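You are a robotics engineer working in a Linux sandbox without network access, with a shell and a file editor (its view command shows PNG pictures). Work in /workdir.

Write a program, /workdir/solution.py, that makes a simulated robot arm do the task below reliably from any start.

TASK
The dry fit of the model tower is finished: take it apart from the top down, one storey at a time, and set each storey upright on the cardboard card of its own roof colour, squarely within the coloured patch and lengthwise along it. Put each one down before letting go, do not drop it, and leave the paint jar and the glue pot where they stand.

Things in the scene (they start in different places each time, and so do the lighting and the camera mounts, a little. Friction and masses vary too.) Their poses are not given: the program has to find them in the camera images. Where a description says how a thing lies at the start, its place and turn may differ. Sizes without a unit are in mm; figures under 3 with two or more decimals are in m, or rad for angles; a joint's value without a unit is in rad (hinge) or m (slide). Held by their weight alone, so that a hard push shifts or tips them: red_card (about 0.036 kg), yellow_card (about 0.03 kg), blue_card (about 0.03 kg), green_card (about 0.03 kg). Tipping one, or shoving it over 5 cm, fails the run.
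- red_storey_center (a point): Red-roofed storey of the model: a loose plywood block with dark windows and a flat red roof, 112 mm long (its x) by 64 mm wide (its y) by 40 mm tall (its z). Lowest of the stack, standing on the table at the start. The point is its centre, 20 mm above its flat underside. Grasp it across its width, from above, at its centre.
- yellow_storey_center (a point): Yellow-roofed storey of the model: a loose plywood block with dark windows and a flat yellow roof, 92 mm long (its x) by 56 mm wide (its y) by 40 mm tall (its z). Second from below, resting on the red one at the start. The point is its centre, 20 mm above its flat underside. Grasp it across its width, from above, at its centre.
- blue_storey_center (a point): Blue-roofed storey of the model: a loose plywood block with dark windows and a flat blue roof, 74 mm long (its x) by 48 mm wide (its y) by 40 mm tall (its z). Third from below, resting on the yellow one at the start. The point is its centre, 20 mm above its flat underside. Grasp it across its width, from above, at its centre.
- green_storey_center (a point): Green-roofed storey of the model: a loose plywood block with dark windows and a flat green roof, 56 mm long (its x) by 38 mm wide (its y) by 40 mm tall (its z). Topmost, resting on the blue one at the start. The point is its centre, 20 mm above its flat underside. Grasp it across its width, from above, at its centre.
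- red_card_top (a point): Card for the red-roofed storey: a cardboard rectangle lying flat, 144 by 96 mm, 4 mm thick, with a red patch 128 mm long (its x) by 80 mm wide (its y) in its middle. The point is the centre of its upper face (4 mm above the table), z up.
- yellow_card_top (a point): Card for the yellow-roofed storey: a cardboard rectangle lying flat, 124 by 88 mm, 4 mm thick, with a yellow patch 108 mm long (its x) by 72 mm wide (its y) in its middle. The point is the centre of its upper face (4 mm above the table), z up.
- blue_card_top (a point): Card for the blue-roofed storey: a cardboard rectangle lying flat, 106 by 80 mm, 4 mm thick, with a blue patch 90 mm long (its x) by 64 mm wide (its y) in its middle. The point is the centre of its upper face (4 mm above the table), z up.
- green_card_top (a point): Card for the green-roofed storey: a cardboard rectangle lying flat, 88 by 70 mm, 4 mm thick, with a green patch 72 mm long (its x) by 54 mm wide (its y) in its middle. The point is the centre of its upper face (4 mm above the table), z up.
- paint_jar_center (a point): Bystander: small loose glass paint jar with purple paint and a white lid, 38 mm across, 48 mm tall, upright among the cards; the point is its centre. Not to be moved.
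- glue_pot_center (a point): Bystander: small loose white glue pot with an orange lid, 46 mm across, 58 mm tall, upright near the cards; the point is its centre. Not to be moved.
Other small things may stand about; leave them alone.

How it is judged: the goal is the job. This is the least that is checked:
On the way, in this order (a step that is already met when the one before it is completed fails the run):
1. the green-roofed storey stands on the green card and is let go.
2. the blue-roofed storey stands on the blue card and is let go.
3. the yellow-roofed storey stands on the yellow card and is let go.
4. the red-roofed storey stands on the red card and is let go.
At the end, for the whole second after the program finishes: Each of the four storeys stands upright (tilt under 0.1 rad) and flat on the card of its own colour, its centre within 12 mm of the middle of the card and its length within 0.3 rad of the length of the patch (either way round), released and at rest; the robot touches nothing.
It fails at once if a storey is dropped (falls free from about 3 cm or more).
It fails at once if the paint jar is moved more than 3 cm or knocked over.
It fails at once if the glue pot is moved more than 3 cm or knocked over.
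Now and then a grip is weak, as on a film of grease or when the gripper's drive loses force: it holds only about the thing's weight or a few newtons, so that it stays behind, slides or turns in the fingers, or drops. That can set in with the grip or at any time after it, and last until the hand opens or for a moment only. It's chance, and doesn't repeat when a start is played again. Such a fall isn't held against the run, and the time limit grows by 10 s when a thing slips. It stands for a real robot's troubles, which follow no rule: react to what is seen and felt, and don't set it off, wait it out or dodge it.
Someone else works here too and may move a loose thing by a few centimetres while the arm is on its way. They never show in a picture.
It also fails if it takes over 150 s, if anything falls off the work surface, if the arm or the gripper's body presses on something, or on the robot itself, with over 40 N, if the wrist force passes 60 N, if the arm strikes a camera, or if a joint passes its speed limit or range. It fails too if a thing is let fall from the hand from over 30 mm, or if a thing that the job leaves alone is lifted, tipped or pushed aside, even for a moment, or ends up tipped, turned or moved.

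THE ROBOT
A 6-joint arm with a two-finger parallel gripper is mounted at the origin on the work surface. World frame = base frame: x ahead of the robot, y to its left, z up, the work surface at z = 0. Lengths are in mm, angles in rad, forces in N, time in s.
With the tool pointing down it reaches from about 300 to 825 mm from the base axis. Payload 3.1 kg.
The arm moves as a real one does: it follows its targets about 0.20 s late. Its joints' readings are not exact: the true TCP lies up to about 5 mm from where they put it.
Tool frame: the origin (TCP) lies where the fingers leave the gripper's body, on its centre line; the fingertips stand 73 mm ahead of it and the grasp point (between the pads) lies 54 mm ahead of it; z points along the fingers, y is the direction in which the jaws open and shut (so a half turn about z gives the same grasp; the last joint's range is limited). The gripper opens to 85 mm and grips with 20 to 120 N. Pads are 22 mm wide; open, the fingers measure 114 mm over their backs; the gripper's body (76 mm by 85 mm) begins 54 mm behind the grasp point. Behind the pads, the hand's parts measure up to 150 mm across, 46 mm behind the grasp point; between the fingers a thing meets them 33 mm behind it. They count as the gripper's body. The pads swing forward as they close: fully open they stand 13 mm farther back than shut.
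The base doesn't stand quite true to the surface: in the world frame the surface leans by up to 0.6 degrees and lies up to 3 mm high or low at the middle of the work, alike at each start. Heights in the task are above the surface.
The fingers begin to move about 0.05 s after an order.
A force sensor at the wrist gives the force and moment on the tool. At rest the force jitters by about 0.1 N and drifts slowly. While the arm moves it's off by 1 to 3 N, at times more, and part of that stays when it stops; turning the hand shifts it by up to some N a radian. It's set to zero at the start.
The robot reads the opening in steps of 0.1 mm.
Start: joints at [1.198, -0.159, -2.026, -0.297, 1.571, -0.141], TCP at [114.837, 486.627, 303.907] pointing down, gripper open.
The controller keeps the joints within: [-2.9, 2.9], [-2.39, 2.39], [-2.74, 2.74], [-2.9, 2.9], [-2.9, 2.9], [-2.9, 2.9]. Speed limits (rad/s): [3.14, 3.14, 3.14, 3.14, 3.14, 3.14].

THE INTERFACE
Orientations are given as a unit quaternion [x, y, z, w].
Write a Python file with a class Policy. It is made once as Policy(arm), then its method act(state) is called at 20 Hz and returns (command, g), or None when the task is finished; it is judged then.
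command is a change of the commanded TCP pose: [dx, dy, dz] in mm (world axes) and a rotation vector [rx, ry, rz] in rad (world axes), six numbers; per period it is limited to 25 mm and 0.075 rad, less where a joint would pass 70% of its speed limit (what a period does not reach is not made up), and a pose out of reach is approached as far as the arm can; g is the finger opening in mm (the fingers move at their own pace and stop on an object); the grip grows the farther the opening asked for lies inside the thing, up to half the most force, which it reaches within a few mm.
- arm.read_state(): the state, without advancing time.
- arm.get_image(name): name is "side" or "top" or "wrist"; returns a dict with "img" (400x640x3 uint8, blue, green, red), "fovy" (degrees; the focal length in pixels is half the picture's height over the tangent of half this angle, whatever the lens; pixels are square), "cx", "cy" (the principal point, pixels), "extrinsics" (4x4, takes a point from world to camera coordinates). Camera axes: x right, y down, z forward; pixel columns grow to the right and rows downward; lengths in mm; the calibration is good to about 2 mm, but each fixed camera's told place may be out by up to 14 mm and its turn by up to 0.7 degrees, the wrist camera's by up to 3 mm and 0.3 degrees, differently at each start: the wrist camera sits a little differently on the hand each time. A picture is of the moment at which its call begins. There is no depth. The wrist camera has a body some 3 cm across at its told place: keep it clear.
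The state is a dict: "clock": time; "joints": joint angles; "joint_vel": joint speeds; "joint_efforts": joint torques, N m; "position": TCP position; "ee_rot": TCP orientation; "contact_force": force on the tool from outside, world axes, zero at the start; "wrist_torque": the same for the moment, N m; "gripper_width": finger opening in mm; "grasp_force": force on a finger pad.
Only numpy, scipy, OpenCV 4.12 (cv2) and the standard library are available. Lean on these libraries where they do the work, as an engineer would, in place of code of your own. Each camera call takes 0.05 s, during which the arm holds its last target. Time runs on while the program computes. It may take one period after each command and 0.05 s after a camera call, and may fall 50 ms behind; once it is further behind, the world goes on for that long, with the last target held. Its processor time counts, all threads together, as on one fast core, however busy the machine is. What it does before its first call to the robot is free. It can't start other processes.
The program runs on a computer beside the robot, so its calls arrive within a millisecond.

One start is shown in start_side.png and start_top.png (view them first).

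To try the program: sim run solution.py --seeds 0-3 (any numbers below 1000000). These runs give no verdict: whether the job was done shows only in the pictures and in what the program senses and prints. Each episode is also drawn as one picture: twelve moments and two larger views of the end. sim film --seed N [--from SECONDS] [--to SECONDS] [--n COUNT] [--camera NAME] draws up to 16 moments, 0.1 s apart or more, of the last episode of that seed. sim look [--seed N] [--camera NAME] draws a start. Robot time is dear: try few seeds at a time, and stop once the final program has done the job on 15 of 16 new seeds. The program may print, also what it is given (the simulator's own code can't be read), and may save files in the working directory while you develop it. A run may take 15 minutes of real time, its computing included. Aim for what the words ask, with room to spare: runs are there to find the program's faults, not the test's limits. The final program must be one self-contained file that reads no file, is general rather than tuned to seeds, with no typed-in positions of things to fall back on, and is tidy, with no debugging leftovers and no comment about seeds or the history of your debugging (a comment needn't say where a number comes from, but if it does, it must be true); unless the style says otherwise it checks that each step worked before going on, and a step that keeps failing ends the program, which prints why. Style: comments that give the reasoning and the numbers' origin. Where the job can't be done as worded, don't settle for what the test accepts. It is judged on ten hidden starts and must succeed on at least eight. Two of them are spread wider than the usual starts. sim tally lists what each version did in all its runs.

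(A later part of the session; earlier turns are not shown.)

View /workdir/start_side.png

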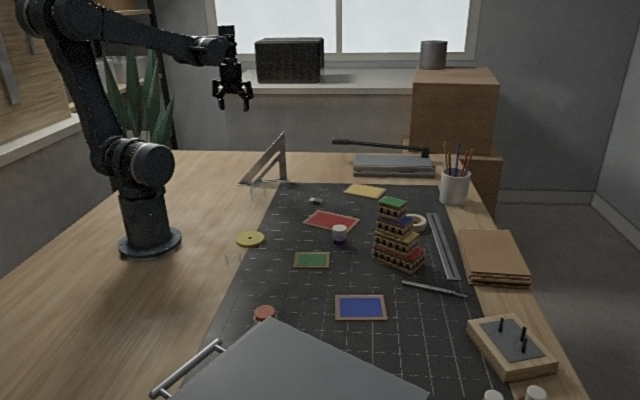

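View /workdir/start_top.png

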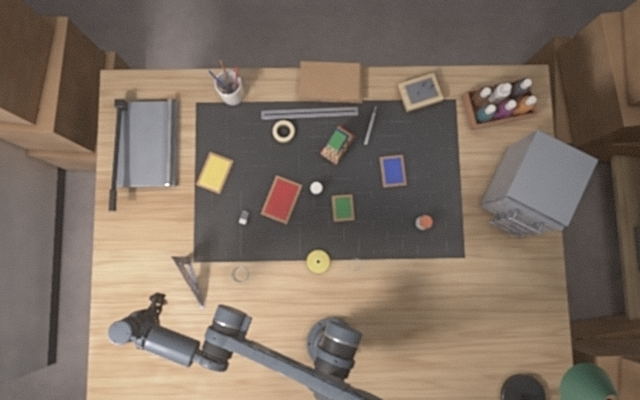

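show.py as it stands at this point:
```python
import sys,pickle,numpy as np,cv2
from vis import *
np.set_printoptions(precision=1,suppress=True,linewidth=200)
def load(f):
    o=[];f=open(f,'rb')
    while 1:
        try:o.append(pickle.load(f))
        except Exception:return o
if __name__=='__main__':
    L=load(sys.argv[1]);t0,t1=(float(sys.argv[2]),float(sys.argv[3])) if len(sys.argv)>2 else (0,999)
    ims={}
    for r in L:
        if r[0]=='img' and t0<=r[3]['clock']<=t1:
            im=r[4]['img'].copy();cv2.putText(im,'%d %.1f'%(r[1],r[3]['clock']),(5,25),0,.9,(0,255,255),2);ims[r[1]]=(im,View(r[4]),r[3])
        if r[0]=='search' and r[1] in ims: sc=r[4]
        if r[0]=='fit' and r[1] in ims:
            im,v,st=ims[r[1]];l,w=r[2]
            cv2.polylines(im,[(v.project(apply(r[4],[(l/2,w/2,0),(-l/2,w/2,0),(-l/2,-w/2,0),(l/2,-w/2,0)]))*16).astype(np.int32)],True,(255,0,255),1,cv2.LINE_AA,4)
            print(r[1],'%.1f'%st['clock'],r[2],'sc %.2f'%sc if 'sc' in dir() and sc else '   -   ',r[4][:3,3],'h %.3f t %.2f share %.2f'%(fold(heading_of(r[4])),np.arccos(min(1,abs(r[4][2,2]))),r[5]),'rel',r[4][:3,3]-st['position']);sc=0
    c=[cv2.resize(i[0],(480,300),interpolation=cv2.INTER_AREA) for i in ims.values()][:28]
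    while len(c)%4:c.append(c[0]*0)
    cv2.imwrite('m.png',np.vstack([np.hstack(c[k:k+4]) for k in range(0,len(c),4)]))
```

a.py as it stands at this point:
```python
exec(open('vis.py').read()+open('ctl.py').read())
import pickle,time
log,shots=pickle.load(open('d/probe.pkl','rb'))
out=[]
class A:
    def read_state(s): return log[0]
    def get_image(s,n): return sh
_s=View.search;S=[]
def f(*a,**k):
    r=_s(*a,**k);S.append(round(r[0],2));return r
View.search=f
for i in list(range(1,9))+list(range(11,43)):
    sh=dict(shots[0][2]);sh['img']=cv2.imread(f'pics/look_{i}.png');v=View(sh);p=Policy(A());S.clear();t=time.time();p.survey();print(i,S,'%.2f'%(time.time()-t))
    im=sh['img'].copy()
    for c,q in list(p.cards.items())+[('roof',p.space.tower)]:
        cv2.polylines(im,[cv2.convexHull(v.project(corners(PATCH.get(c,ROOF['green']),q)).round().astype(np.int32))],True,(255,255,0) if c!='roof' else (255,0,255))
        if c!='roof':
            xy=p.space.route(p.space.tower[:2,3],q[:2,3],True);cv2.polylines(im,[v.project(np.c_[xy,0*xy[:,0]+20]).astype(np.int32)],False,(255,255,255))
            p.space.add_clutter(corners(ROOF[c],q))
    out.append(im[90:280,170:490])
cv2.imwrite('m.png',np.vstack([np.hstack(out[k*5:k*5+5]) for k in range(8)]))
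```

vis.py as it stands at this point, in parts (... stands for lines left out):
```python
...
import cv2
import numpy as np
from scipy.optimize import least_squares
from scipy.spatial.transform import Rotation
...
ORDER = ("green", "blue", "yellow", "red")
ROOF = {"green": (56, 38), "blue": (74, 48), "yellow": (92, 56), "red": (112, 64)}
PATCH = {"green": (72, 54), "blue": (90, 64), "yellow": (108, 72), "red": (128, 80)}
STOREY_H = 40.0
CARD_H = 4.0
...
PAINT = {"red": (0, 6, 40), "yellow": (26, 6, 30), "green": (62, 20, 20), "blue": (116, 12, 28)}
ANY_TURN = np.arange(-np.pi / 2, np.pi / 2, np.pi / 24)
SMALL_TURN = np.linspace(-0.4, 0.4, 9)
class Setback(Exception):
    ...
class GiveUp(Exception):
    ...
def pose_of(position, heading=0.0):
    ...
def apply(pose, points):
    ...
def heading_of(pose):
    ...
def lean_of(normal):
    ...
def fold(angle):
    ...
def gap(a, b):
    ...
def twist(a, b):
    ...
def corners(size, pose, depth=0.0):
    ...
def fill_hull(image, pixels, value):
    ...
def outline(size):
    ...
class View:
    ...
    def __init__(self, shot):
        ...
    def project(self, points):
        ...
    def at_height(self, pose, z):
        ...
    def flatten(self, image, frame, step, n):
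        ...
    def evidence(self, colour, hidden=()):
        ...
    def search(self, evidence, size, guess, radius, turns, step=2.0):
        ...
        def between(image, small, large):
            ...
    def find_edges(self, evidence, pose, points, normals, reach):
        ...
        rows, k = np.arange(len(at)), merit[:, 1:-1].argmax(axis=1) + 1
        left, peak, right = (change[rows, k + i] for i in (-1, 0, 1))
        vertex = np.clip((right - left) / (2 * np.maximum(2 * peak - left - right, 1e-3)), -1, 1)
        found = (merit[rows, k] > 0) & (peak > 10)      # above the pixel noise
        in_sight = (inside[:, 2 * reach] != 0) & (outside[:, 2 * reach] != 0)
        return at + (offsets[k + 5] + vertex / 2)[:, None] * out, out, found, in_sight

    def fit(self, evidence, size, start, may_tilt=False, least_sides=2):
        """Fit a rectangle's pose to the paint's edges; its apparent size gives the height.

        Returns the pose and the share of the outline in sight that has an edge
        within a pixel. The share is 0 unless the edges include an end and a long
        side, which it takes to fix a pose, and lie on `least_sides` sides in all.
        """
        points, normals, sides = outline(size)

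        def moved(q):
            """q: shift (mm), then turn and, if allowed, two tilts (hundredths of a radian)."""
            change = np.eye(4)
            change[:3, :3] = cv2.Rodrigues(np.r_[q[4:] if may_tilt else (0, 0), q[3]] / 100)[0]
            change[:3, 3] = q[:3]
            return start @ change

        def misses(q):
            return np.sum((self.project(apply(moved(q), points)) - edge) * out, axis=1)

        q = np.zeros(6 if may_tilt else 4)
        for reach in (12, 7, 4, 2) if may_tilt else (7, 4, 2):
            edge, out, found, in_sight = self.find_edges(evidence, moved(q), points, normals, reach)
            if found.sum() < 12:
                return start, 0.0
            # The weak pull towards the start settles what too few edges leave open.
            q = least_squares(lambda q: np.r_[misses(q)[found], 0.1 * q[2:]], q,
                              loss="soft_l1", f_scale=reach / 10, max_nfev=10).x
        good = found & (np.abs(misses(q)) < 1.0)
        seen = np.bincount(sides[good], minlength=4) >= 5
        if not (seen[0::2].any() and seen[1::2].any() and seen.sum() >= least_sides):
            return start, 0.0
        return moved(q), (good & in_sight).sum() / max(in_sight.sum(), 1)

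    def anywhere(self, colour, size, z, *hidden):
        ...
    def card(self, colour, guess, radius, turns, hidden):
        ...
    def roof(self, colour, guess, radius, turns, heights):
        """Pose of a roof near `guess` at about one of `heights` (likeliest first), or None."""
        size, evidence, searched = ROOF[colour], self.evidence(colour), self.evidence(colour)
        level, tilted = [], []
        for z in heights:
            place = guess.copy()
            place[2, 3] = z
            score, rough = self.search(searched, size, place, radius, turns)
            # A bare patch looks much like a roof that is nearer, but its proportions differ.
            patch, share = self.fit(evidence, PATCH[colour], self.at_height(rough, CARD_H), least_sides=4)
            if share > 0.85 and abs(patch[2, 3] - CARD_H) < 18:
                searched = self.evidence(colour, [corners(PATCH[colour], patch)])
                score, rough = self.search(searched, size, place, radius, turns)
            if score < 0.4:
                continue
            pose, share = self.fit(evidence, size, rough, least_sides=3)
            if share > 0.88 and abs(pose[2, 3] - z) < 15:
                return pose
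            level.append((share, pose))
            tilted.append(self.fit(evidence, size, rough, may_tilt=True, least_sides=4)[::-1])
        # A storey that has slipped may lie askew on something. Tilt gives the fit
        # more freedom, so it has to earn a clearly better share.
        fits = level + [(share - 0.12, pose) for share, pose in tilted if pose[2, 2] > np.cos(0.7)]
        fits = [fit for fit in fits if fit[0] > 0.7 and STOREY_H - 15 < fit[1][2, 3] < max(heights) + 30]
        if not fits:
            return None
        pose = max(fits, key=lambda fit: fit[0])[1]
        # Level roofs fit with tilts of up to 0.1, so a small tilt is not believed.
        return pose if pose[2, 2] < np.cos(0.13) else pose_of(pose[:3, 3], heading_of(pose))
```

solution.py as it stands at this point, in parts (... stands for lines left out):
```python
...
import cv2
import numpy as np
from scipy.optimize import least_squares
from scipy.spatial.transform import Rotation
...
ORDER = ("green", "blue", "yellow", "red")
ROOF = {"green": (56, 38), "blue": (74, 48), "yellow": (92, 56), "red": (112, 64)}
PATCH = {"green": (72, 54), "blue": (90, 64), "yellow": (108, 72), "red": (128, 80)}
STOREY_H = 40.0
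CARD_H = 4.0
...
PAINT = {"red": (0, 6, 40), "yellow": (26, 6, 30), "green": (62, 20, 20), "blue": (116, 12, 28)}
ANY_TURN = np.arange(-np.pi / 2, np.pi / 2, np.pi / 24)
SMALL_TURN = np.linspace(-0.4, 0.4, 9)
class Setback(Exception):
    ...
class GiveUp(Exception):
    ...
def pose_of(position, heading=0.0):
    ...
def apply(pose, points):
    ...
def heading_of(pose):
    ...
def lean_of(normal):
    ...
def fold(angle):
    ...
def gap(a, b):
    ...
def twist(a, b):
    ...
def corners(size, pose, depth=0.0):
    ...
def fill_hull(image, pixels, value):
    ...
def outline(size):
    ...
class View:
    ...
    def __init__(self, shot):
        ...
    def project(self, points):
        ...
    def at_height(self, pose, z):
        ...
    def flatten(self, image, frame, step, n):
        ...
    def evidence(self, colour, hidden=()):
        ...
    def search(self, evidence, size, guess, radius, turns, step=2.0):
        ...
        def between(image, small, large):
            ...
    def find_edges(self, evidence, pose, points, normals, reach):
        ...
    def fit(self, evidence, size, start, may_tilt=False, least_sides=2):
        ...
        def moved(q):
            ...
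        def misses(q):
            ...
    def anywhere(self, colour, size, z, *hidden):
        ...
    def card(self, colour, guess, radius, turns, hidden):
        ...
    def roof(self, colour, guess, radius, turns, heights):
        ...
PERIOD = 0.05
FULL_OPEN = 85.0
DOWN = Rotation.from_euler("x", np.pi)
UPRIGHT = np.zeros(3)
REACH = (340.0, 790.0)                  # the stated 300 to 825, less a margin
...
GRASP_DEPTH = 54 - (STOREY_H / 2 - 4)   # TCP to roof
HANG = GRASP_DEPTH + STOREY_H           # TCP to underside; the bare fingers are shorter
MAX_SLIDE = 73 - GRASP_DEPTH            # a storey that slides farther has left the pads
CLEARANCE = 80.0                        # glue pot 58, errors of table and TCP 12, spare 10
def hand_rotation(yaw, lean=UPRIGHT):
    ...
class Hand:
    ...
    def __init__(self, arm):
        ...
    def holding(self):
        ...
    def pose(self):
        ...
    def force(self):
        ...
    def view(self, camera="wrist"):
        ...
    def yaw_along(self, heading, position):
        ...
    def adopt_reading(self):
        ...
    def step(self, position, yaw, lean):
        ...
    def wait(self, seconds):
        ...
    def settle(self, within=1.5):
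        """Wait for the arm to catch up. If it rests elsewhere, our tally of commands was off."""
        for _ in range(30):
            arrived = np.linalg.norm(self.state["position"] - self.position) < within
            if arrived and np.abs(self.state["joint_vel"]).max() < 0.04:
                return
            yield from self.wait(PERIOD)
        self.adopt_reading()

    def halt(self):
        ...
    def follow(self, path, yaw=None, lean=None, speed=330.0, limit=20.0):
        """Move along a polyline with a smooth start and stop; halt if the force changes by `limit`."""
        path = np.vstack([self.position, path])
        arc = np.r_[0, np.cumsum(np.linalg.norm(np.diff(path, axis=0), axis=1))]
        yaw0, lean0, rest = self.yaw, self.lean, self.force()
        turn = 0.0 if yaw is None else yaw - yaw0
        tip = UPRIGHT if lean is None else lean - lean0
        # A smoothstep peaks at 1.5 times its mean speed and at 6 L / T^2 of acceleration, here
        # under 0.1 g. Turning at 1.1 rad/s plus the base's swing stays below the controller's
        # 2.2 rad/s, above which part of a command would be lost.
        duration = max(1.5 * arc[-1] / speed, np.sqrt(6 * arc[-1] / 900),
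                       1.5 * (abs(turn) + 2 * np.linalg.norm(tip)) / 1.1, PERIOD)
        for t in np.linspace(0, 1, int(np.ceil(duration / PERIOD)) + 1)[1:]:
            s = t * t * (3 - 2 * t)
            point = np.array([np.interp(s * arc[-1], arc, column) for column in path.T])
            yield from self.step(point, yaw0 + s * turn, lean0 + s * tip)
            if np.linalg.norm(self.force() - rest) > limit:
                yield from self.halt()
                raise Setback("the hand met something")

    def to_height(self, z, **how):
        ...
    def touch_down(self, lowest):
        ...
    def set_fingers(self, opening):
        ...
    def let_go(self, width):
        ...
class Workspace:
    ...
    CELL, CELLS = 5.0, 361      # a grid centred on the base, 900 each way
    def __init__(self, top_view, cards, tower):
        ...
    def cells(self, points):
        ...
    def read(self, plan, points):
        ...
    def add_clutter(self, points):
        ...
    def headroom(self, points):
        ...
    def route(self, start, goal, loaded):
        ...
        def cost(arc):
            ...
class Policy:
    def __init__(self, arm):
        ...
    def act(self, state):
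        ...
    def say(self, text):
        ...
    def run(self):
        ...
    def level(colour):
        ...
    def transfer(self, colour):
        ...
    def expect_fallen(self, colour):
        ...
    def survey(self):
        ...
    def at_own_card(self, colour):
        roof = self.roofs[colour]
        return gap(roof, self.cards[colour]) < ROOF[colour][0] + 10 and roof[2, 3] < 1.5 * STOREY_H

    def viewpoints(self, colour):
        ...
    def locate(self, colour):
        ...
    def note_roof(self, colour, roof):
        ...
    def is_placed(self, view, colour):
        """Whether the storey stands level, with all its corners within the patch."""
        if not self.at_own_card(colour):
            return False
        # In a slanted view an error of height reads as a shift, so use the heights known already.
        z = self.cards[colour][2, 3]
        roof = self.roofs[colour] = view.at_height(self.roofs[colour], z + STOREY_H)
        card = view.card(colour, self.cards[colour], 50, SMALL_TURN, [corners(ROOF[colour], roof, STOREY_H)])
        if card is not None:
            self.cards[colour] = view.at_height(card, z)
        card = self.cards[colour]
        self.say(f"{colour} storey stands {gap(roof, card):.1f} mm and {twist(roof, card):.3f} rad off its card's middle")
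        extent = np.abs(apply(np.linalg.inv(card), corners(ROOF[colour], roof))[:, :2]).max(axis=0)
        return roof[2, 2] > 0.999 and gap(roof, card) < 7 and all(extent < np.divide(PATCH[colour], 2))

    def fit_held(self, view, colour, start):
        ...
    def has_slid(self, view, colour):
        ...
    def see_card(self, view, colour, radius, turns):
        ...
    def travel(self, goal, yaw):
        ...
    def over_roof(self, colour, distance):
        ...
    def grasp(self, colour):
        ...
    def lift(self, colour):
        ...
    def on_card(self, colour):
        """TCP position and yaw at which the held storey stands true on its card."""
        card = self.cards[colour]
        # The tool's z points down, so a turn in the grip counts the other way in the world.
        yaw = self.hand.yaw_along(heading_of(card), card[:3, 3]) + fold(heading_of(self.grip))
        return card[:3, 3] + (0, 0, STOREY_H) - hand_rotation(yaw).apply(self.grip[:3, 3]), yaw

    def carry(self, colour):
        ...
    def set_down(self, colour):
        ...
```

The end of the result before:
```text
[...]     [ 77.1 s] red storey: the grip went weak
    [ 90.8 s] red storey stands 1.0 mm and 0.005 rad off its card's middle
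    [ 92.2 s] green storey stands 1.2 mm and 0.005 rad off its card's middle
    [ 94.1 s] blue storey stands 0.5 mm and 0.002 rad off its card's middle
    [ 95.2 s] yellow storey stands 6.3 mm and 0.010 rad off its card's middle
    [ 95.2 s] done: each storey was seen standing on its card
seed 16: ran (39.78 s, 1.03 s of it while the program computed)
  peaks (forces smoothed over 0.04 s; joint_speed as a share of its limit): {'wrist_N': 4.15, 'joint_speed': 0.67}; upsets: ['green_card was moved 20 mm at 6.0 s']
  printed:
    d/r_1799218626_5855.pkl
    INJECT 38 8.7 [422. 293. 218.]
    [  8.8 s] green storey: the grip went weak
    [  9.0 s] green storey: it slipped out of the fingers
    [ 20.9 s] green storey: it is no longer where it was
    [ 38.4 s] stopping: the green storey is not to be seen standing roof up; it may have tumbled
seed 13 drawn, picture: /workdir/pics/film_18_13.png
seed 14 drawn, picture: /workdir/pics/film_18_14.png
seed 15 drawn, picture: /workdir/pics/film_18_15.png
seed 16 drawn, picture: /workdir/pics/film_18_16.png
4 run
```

```bash
cd /workdir; cat > cat.py <<'E'
import subprocess,sys,cv2,numpy as np
o=[]
for a in sys.argv[1:]:
    print('==',a);t=subprocess.run(['python3','show.py','d/r_'+a.split(':')[0]+'.pkl',*a.split(':')[1:]],capture_output=True,text=True).stdout
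    print('\n'.join(l for l in t.splitlines() if 'share 0.00' not in l));o.append(cv2.imread('m.png'))
cv2.imwrite('m.png',np.vstack(o))
E
python3 cat.py 1799218626_6702:10:26 1799218626_6702:71:89 1799218626_3557:34:46 1799218626_5855:9:26
```

View /workdir/m.png

```text
== 1799218626_6702:10:26
6 11.1 (56, 38)    -    [416.8 130.1  49. ] h 1.532 t 0.00 share 0.72 rel [  41.    28.4 -140.5]
6 11.1 (56, 38)    -    [416.8 130.1  48.2] h 1.552 t 0.17 share 0.88 rel [  41.1   28.5 -141.2]
6 11.1 (72, 54) sc 0.85 [378.6 172.3   3.9] h -0.004 t 0.00 share 0.83 rel [   2.8   70.7 -185.5]
6 11.1 (56, 38)    -    [401.6 157.7  79.5] h -0.004 t 0.00 share 0.65 rel [  25.9   56.1 -110. ]
6 11.1 (56, 38)    -    [397.6 157.7  77.9] h -0.066 t 0.25 share 0.78 rel [  21.9   56.  -111.5]
6 11.1 (56, 38)    -    [422.7 126.9 152.7] h 1.565 t 0.00 share 0.41 rel [ 46.9  25.2 -36.8]
7 15.7 (56, 38)    -    [417.4 131.9  49.4] h 1.455 t 0.17 share 0.47 rel [ -4.5  -3.  -36.9]
7 15.7 (56, 38)    -    [414.1 139.   62. ] h 1.456 t 0.17 share 0.37 rel [ -7.9   4.1 -24.3]
7 15.7 (56, 38)    -    [417.5 131.7  49. ] h 1.448 t 0.17 share 0.48 rel [ -4.4  -3.2 -37.3]
8 16.4 (56, 38)    -    [416.  131.5  67.1] h 1.455 t 0.18 share 0.47 rel [ -4.6  -3.1 -37. ]
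9 19.8 (56, 38)    -    [416.6 104.9 121.8] h 0.014 t 0.00 share 0.41 rel [  2.    0.5 -36.8]
9 19.8 (72, 54) sc 0.45 [378.5 172.3   4.3] h 0.002 t 0.00 share 1.00 rel [ -36.1   67.9 -154.4]
10 20.9 (56, 38)    -    [380.1 174.  122.1] h 0.004 t 0.00 share 0.40 rel [  2.3   0.9 -36.3]
10 20.9 (72, 54) sc 0.48 [378.5 171.4   4.3] h -0.000 t 0.00 share 0.92 rel [   0.8   -1.7 -154.1]
11 22.1 (72, 54) sc 0.21 [378.3 171.4   4.3] h 0.002 t 0.00 share 0.43 rel [  1.3  -0.5 -90.6]
12 25.3 (72, 54) sc 1.19 [358.5 193.4 -24.1] h 0.260 t 0.00 share 0.56 rel [-103.1  153.6 -224.9]
12 25.3 (56, 38)    -    [392.6 172.6  49.5] h 0.201 t 0.00 share 0.91 rel [ -69.   132.8 -151.4]
== 1799218626_6702:71:89
39 77.2 (108, 72) sc 0.99 [ 559.4 -330.2   -0.8] h 0.247 t 0.00 share 1.00 rel [  34.8   17.1 -190.7]
39 77.2 (108, 72) sc 0.36 [ 559.4 -330.2   -0.7] h 0.247 t 0.00 share 1.00 rel [  34.8   17.1 -190.7]
40 79.0 (108, 72) sc 1.01 [ 558.6 -332.1   -2.1] h 0.245 t 0.00 share 0.93 rel [ 134.  -210.  -213.6]
40 79.0 (108, 72) sc 0.33 [ 558.6 -332.1   -2.1] h 0.245 t 0.00 share 0.93 rel [ 134.  -210.  -213.6]
41 81.9 (92, 56)    -    [ 530.9 -314.2   49.4] h 0.249 t 0.00 share 0.99 rel [ 170.6 -141.9 -228.9]
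== 1799218626_3557:34:46
21 35.7 (90, 64) sc 1.21 [ 455.2 -379.9   -4.9] h 0.004 t 0.00 share 1.00 rel [  48.6 -102.3 -184.6]
21 35.7 (90, 64) sc 0.38 [ 455.1 -379.9   -4.9] h 0.004 t 0.00 share 1.00 rel [  48.6 -102.3 -184.6]
22 37.5 (90, 64) sc 0.89 [ 452.7 -379.6   -5.1] h 0.001 t 0.00 share 0.99 rel [ -37.7 -206.2 -195. ]
22 37.5 (90, 64) sc 0.27 [ 452.7 -379.6   -5.1] h 0.000 t 0.00 share 0.99 rel [ -37.7 -206.2 -194.9]
23 40.5 (90, 64) sc 1.21 [ 456.4 -378.7   -2.9] h 0.004 t 0.00 share 1.00 rel [ -66.8   27.3 -192.6]
23 40.5 (90, 64) sc 0.42 [ 456.5 -378.7   -2.8] h 0.004 t 0.00 share 1.00 rel [ -66.7   27.3 -192.5]
23 40.5 (74, 48) sc 0.42 [ 483.1 -368.4   61.8] h 0.004 t 0.00 share 0.77 rel [ -40.1   37.6 -127.9]
24 42.4 (74, 48)    -    [ 477.  -371.3   52.4] h 0.003 t 0.00 share 0.77 rel [ -6.5  -1.8 -98.9]
== 1799218626_5855:9:26
7 10.3 (56, 38)    -    [475.1 351.7 157.4] h 1.215 t 0.00 share 0.50 rel [  80.4   50.6 -101.2]
9 15.0 (72, 54) sc 0.91 [489.7 413.2   5.7] h -0.358 t 0.00 share 0.91 rel [  -0.8   18.1 -184.3]
9 15.0 (72, 54) sc 0.38 [489.7 413.2   5.6] h -0.358 t 0.00 share 0.91 rel [  -0.8   18.1 -184.3]
10 18.0 (56, 38)    -    [460.8 406.   78.2] h -0.359 t 0.00 share 0.94 rel [ 140.6   69.1 -189.3]
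11 20.1 (56, 38)    -    [500.3 409.2  74.1] h -0.356 t 0.00 share 0.76 rel [ 40.8   3.2 -93.7]
12 20.9 (72, 54) sc 0.99 [489.3 412.    6. ] h -0.355 t 0.00 share 1.00 rel [ -10.     3.1 -158.2]
13 21.9 (72, 54) sc 1.07 [489.4 411.8   6. ] h -0.356 t 0.00 share 1.00 rel [  22.3  -11.  -207.2]
14 23.6 (72, 54) sc 1.09 [489.7 412.    5.1] h -0.357 t 0.00 share 1.00 rel [ -42.4  154.2 -251.3]
15 25.9 (72, 54) sc 1.08 [492.6 410.4   4.7] h -0.358 t 0.00 share 0.99 rel [  76.6   80.4 -234.1]
```

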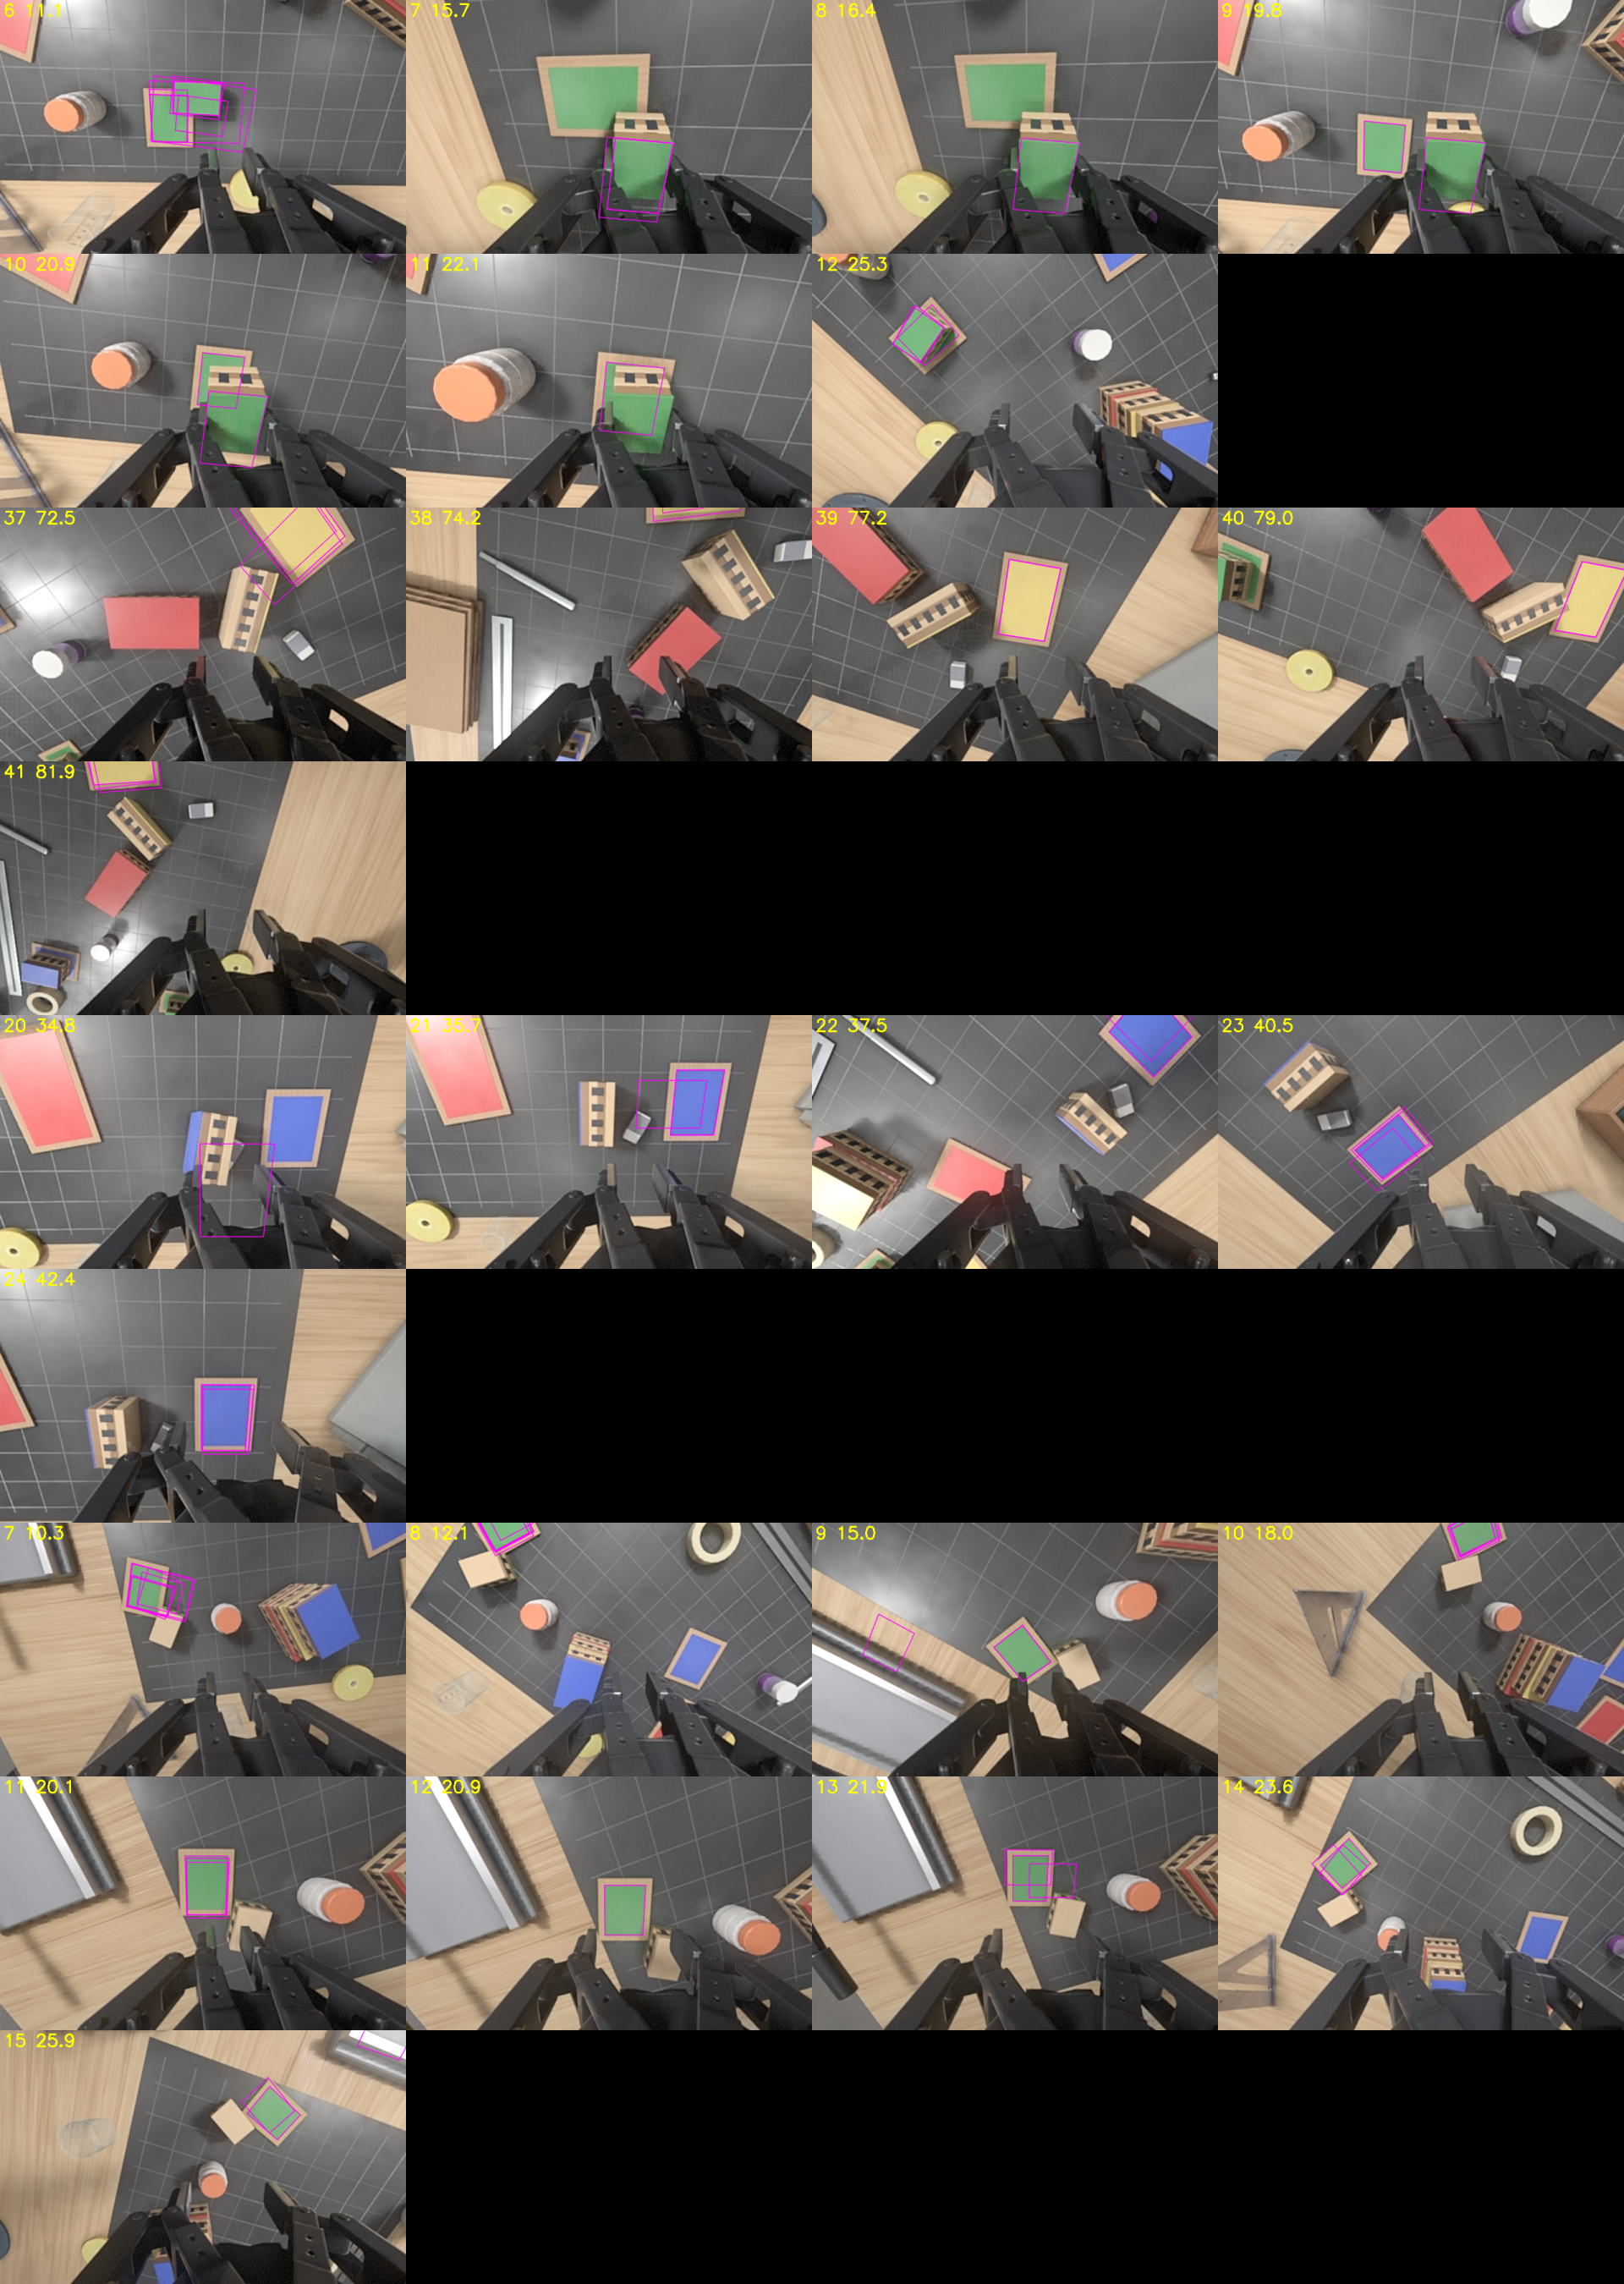

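```bash
cd /workdir; python3 - <<'E'
def rep(a,b):
    global s
    assert s.count(a)==1,a
    s=s.replace(a,b)
s=open('vis.py').read()
rep('''may_tilt=False, least_sides=2):''','''may_tilt=False, least_sides=2, whole=False):''')
rep('''        Returns the pose and the share of the outline in sight that has an edge
        within a pixel. The share is 0 unless the edges include an end and a long
        side, which it takes to fix a pose, and lie on `least_sides` sides in all.
''','''        Returns the pose and the share of the outline (`whole`, or else the part in
        sight) that has an edge within a pixel. The share is 0 unless the edges
        include an end and a long side, which it takes to fix a pose, and lie on
        `least_sides` sides in all.
''')
rep("/ max(in_sight.sum(), 1)","/ (len(good) if whole else max(in_sight.sum(), 1))")
rep('''size, evidence, searched = ROOF[colour], self.evidence(colour), self.evidence(colour)''','''size, evidence = ROOF[colour], self.evidence(colour)''')
a=s.index("            score, rough = self.search(searched");b=s.index("            if share > 0.88")
s=s[:a]+'''            score, rough = self.search(evidence, size, place, radius, turns)
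            # A bare patch looks much like a roof that is nearer, but its proportions differ.
            patch, share = self.fit(evidence, PATCH[colour], self.at_height(rough, CARD_H), least_sides=3)
            if share > 0.85 and abs(patch[2, 3] - CARD_H) < 18:
                evidence = self.evidence(colour, [corners(PATCH[colour], patch)])
                score, rough = self.search(evidence, size, place, radius, turns)
                level, tilted = [], []
            if score < 0.4:
                continue
            pose, share = self.fit(evidence, size, rough, least_sides=3, whole=True)
'''+s[b:]
rep("may_tilt=True, least_sides=4)","may_tilt=True, least_sides=4, whole=True)")
open('vis.py','w').write(s)
s=open('ctl.py').read()
rep('''            arrived = np.linalg.norm(self.state["position"] - self.position) < within
''','''            askew = Rotation.from_quat(self.state["ee_rot"]) * hand_rotation(self.yaw, self.lean).inv()
            arrived = np.linalg.norm(self.state["position"] - self.position) < within and askew.magnitude() < 0.02
''')
a=s.index("        # A smoothstep peaks");b=s.index("        for t in np.linspace(0, 1, int")
s=s[:a]+'''        swing = np.arctan2(path[-1, 1], path[-1, 0]) - np.arctan2(path[0, 1], path[0, 0])
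        # A smoothstep peaks at 1.5 times its mean speed and at 6 L / T^2 of acceleration, here
        # under 0.1 g. Part of a command is lost if the tool turns faster than 1.5 rad/s or a
        # joint than 2.2; the last joint takes up the turn less the swing of the base.
        duration = max(1.5 * arc[-1] / speed, np.sqrt(6 * arc[-1] / 900), PERIOD,
                       1.5 * (abs(turn) + 2 * np.linalg.norm(tip)) / 1.2, 1.5 * abs(turn - swing) / 1.5)
'''+s[b:]
rep('''        # The tool's z points down, so a turn in the grip counts the other way in the world.
        yaw = self.hand.yaw_along(heading_of(card), card[:3, 3]) + fold(heading_of(self.grip))
''','''        yaw = self.hand.yaw_along(heading_of(card), card[:3, 3])      # the pads hold the storey square
''')
rep("gap(roof, card) < 7","gap(roof, card) < 5")
rep("< ROOF[colour][0] + 10 and","< 0.8 * PATCH[colour][0] and")
open('ctl.py','w').write(s)
E
cat > ev2.py <<'E'
exec(open('vis.py').read()+open('ctl.py').read())
from show import load
import glob,sys
np.set_printoptions(precision=1,suppress=True)
col={v:k for k,v in list(ROOF.items())+list(PATCH.items())}
def frames(f,t0,t1,c,expect):
    L=load(f'd/r_{f}.pkl');S={}
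    for r in L:
        if r[0]=='search':S.setdefault(r[1],r[3])
    for r in L:
        if r[0]=='img' and r[2]=='wrist' and t0<r[3]['clock']<t1 and r[1] in S and r[3]['grasp_force']<1:
            lv=40*(4-ORDER.index(c));p=View(r[4]).roof(c,pose_of((*S[r[1]][:2,3],40)),200,ANY_TURN,sorted({40,80,lv}))
            print(f,r[1],expect,None if p is None else (p[:3,3],round(np.arccos(min(1,p[2,2])),2)))
frames('1799218626_6702',71.5,130,'yellow','none')
frames('1799218626_3557',35,90,'blue','none')
frames('1799218626_5855',9.5,90,'green','none')
frames('1799218626_6702',10.5,12,'green','some')
frames('1799218626_6702',25,26,'green','some')
frames('1799218199_4835',26,27,'blue','some')
frames('1799218626_6035',54,72,'yellow','some')
E
python3 ev2.py; mkdir -p d2; mv d/r_1799218* d2/; python3 ev.py | grep -v ' hand '; mv d2/* d/
```

```text
1799218626_6702 37 none None
1799218626_6702 38 none None
1799218626_6702 39 none None
1799218626_6702 40 none None
1799218626_6702 41 none None
1799218626_6702 42 none None
1799218626_6702 43 none None
1799218626_6702 44 none None
1799218626_6702 45 none None
1799218626_6702 46 none None
1799218626_6702 47 none None
1799218626_6702 48 none None
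1799218626_6702 50 none None
1799218626_6702 51 none None
1799218626_3557 21 none None
1799218626_3557 22 none None
1799218626_3557 23 none None
1799218626_3557 24 none None
1799218626_3557 25 none None
1799218626_3557 26 none None
1799218626_3557 27 none None
1799218626_3557 28 none None
1799218626_3557 29 none None
1799218626_3557 30 none None
1799218626_3557 31 none None
1799218626_3557 32 none None
1799218626_5855 7 none None
1799218626_5855 8 none None
1799218626_5855 9 none None
1799218626_5855 10 none None
1799218626_5855 11 none None
1799218626_5855 12 none None
1799218626_5855 13 none None
1799218626_5855 14 none None
1799218626_5855 15 none None
1799218626_5855 16 none None
1799218626_5855 17 none None
1799218626_5855 19 none None
1799218626_6702 6 some (array([416.8, 130.1,  48.2]), np.float64(0.17))
1799218626_6702 12 some (array([392.6, 172.6,  49.5]), np.float64(0.0))
1799218199_4835 14 some (array([594.4, 207.2,  44.7]), np.float64(0.0))
1799218626_6035 31 some (array([585.1,  25. ,  38.4]), np.float64(0.0))
1799218626_6035 35 some (array([615.7, -53.8,  42.6]), np.float64(0.0))
d/r_1799216570_4394.pkl 21 card1 yellow NONE 0.58
d/r_1799216570_4394.pkl 23 card1 yellow NONE 0.60
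d/r_1799216570_4394.pkl 25 card1 yellow NONE 0.60
d/r_1799216570_4394.pkl 27 card1 yellow NONE 0.65
d/r_1799216928_6052.pkl 34 card1 red 0.76 [-0.4 -0.9 -2.4] 0.00
d/r_1799216929_3289.pkl 28 card1 red 0.57 [-0.4 -0.9 -2.4] 0.00
d/r_1799216929_3289.pkl 30 card1 red 0.58 [-0.5 -1.1 -2.9] 0.00
d/r_1799216929_3289.pkl 32 card1 red 0.50 [-0.5 -1.1 -2.8] 0.00
d/r_1799217200_1071.pkl 22 roof yellow NONE 0.89
d/r_1799217200_4691.pkl 2 roof green 0.69 [-1.  -0.5 -3.3] 0.00
d/r_1799217202_2597.pkl 8 roof green 0.79 [-1.7  1.  -4. ] 0.00
d/r_1799217203_4903.pkl 33 roof red 0.90 [ 1.5 -1.4  1.9] 0.00
d/r_1799217363_6247.pkl 23 roof red 0.29 [-16.6 -20.5   0. ] 0.00
d/r_1799217363_6247.pkl 24 roof red 0.00 [-17.7 -10.6   5.1] 0.00
d/r_1799217363_6247.pkl 31 roof red 0.54 [ 3.4 16.7  8. ] 0.00
286 0.13797389293884063
```

```bash
cd /workdir; cat > a.py <<'E'
from show import *
L=load('d/r_1799217200_1071.pkl');I={r[1]:r for r in L if r[0]=='img'}
r=[r for r in L if r[0]=='fit' and r[1]==22][0];v=View(I[22][4]);e=v.evidence('yellow')
_f=View.fit
def f(s,e,size,st,*a,**k):
    p,sh=_f(s,e,size,st,*a,**k);print(size,st[:3,3],p[:3,3],sh,k);return p,sh
View.fit=f
print(v.roof('yellow',r[4],100,ANY_TURN,[r[3][2,3],42]),r[4][:3,3])
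cv2.imwrite('m.png',np.hstack([I[22][4]['img'],cv2.cvtColor(np.uint8((e+1)*127),8)]))
L=load('d/r_1799218626_6035.pkl')
E
python3 a.py; cp m.png m1.png; python3 cat.py 1799218626_6035:54:72; python3 -c "
import cv2,numpy as np
a=cv2.resize(cv2.imread('m1.png'),(1920,600));cv2.imwrite('m.png',np.vstack([a,cv2.imread('m.png')]))"
```

View /workdir/m.png

```text
(108, 72) [ 447.  -405.6    4. ] [ 448.3 -403.5    4.1] 0.813953488372093 {'least_sides': 3}
(92, 56) [ 466.6 -399.5   39.4] [ 468.6 -399.9   42. ] 0.8714285714285714 {'least_sides': 3, 'whole': True}
(92, 56) [ 466.6 -399.5   39.4] [ 469.6 -399.1   44.1] 0.8928571428571429 {'may_tilt': True, 'least_sides': 4, 'whole': True}
(108, 72) [ 447.6 -406.6    4. ] [ 448.4 -403.5    4.2] 0.8546511627906976 {'least_sides': 3}
(92, 56) [ 486.2 -393.2   42. ] [ 489.7 -390.9   56.1] 0.5071428571428571 {'least_sides': 3, 'whole': True}
(92, 56) [ 486.2 -393.2   42. ] [ 486.2 -393.2   42. ] 0.0 {'may_tilt': True, 'least_sides': 4, 'whole': True}
None [ 468.5 -399.9   41.9]
== 1799218626_6035:54:72
31 55.5 (108, 72) sc 0.99 [606.5  10.2  -1.3] h 0.080 t 0.00 share 0.63 rel [ 152.7  -18.8 -192.9]
31 55.5 (92, 56)    -    [585.1  25.   38.3] h 0.072 t 0.00 share 1.00 rel [ 131.3   -3.9 -153.2]
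31 55.5 (108, 72) sc 0.92 [607.3 -60.   -0.2] h 0.276 t 0.00 share 0.99 rel [ 153.5  -88.9 -191.7]
33 62.3 (108, 72) sc 0.73 [608.7 -58.5  -0.5] h 0.276 t 0.00 share 1.00 rel [  46.6  -82.7 -194.4]
34 63.5 (108, 72) sc 0.40 [608.3 -56.6   2.2] h 0.265 t 0.00 share 0.89 rel [  -1.4    3.7 -189.4]
35 71.0 (108, 72) sc 0.98 [626.1 -30.4   2.5] h 0.263 t 0.00 share 0.76 rel [ 141.5  112.5 -190.9]
35 71.0 (92, 56)    -    [615.7 -53.8  42.6] h 0.259 t 0.00 share 0.99 rel [ 131.1   89.1 -150.9]
35 71.0 (108, 72) sc 0.54 [611.2 -57.3   1.2] h 0.270 t 0.00 share 1.00 rel [ 126.7   85.6 -192.3]
```

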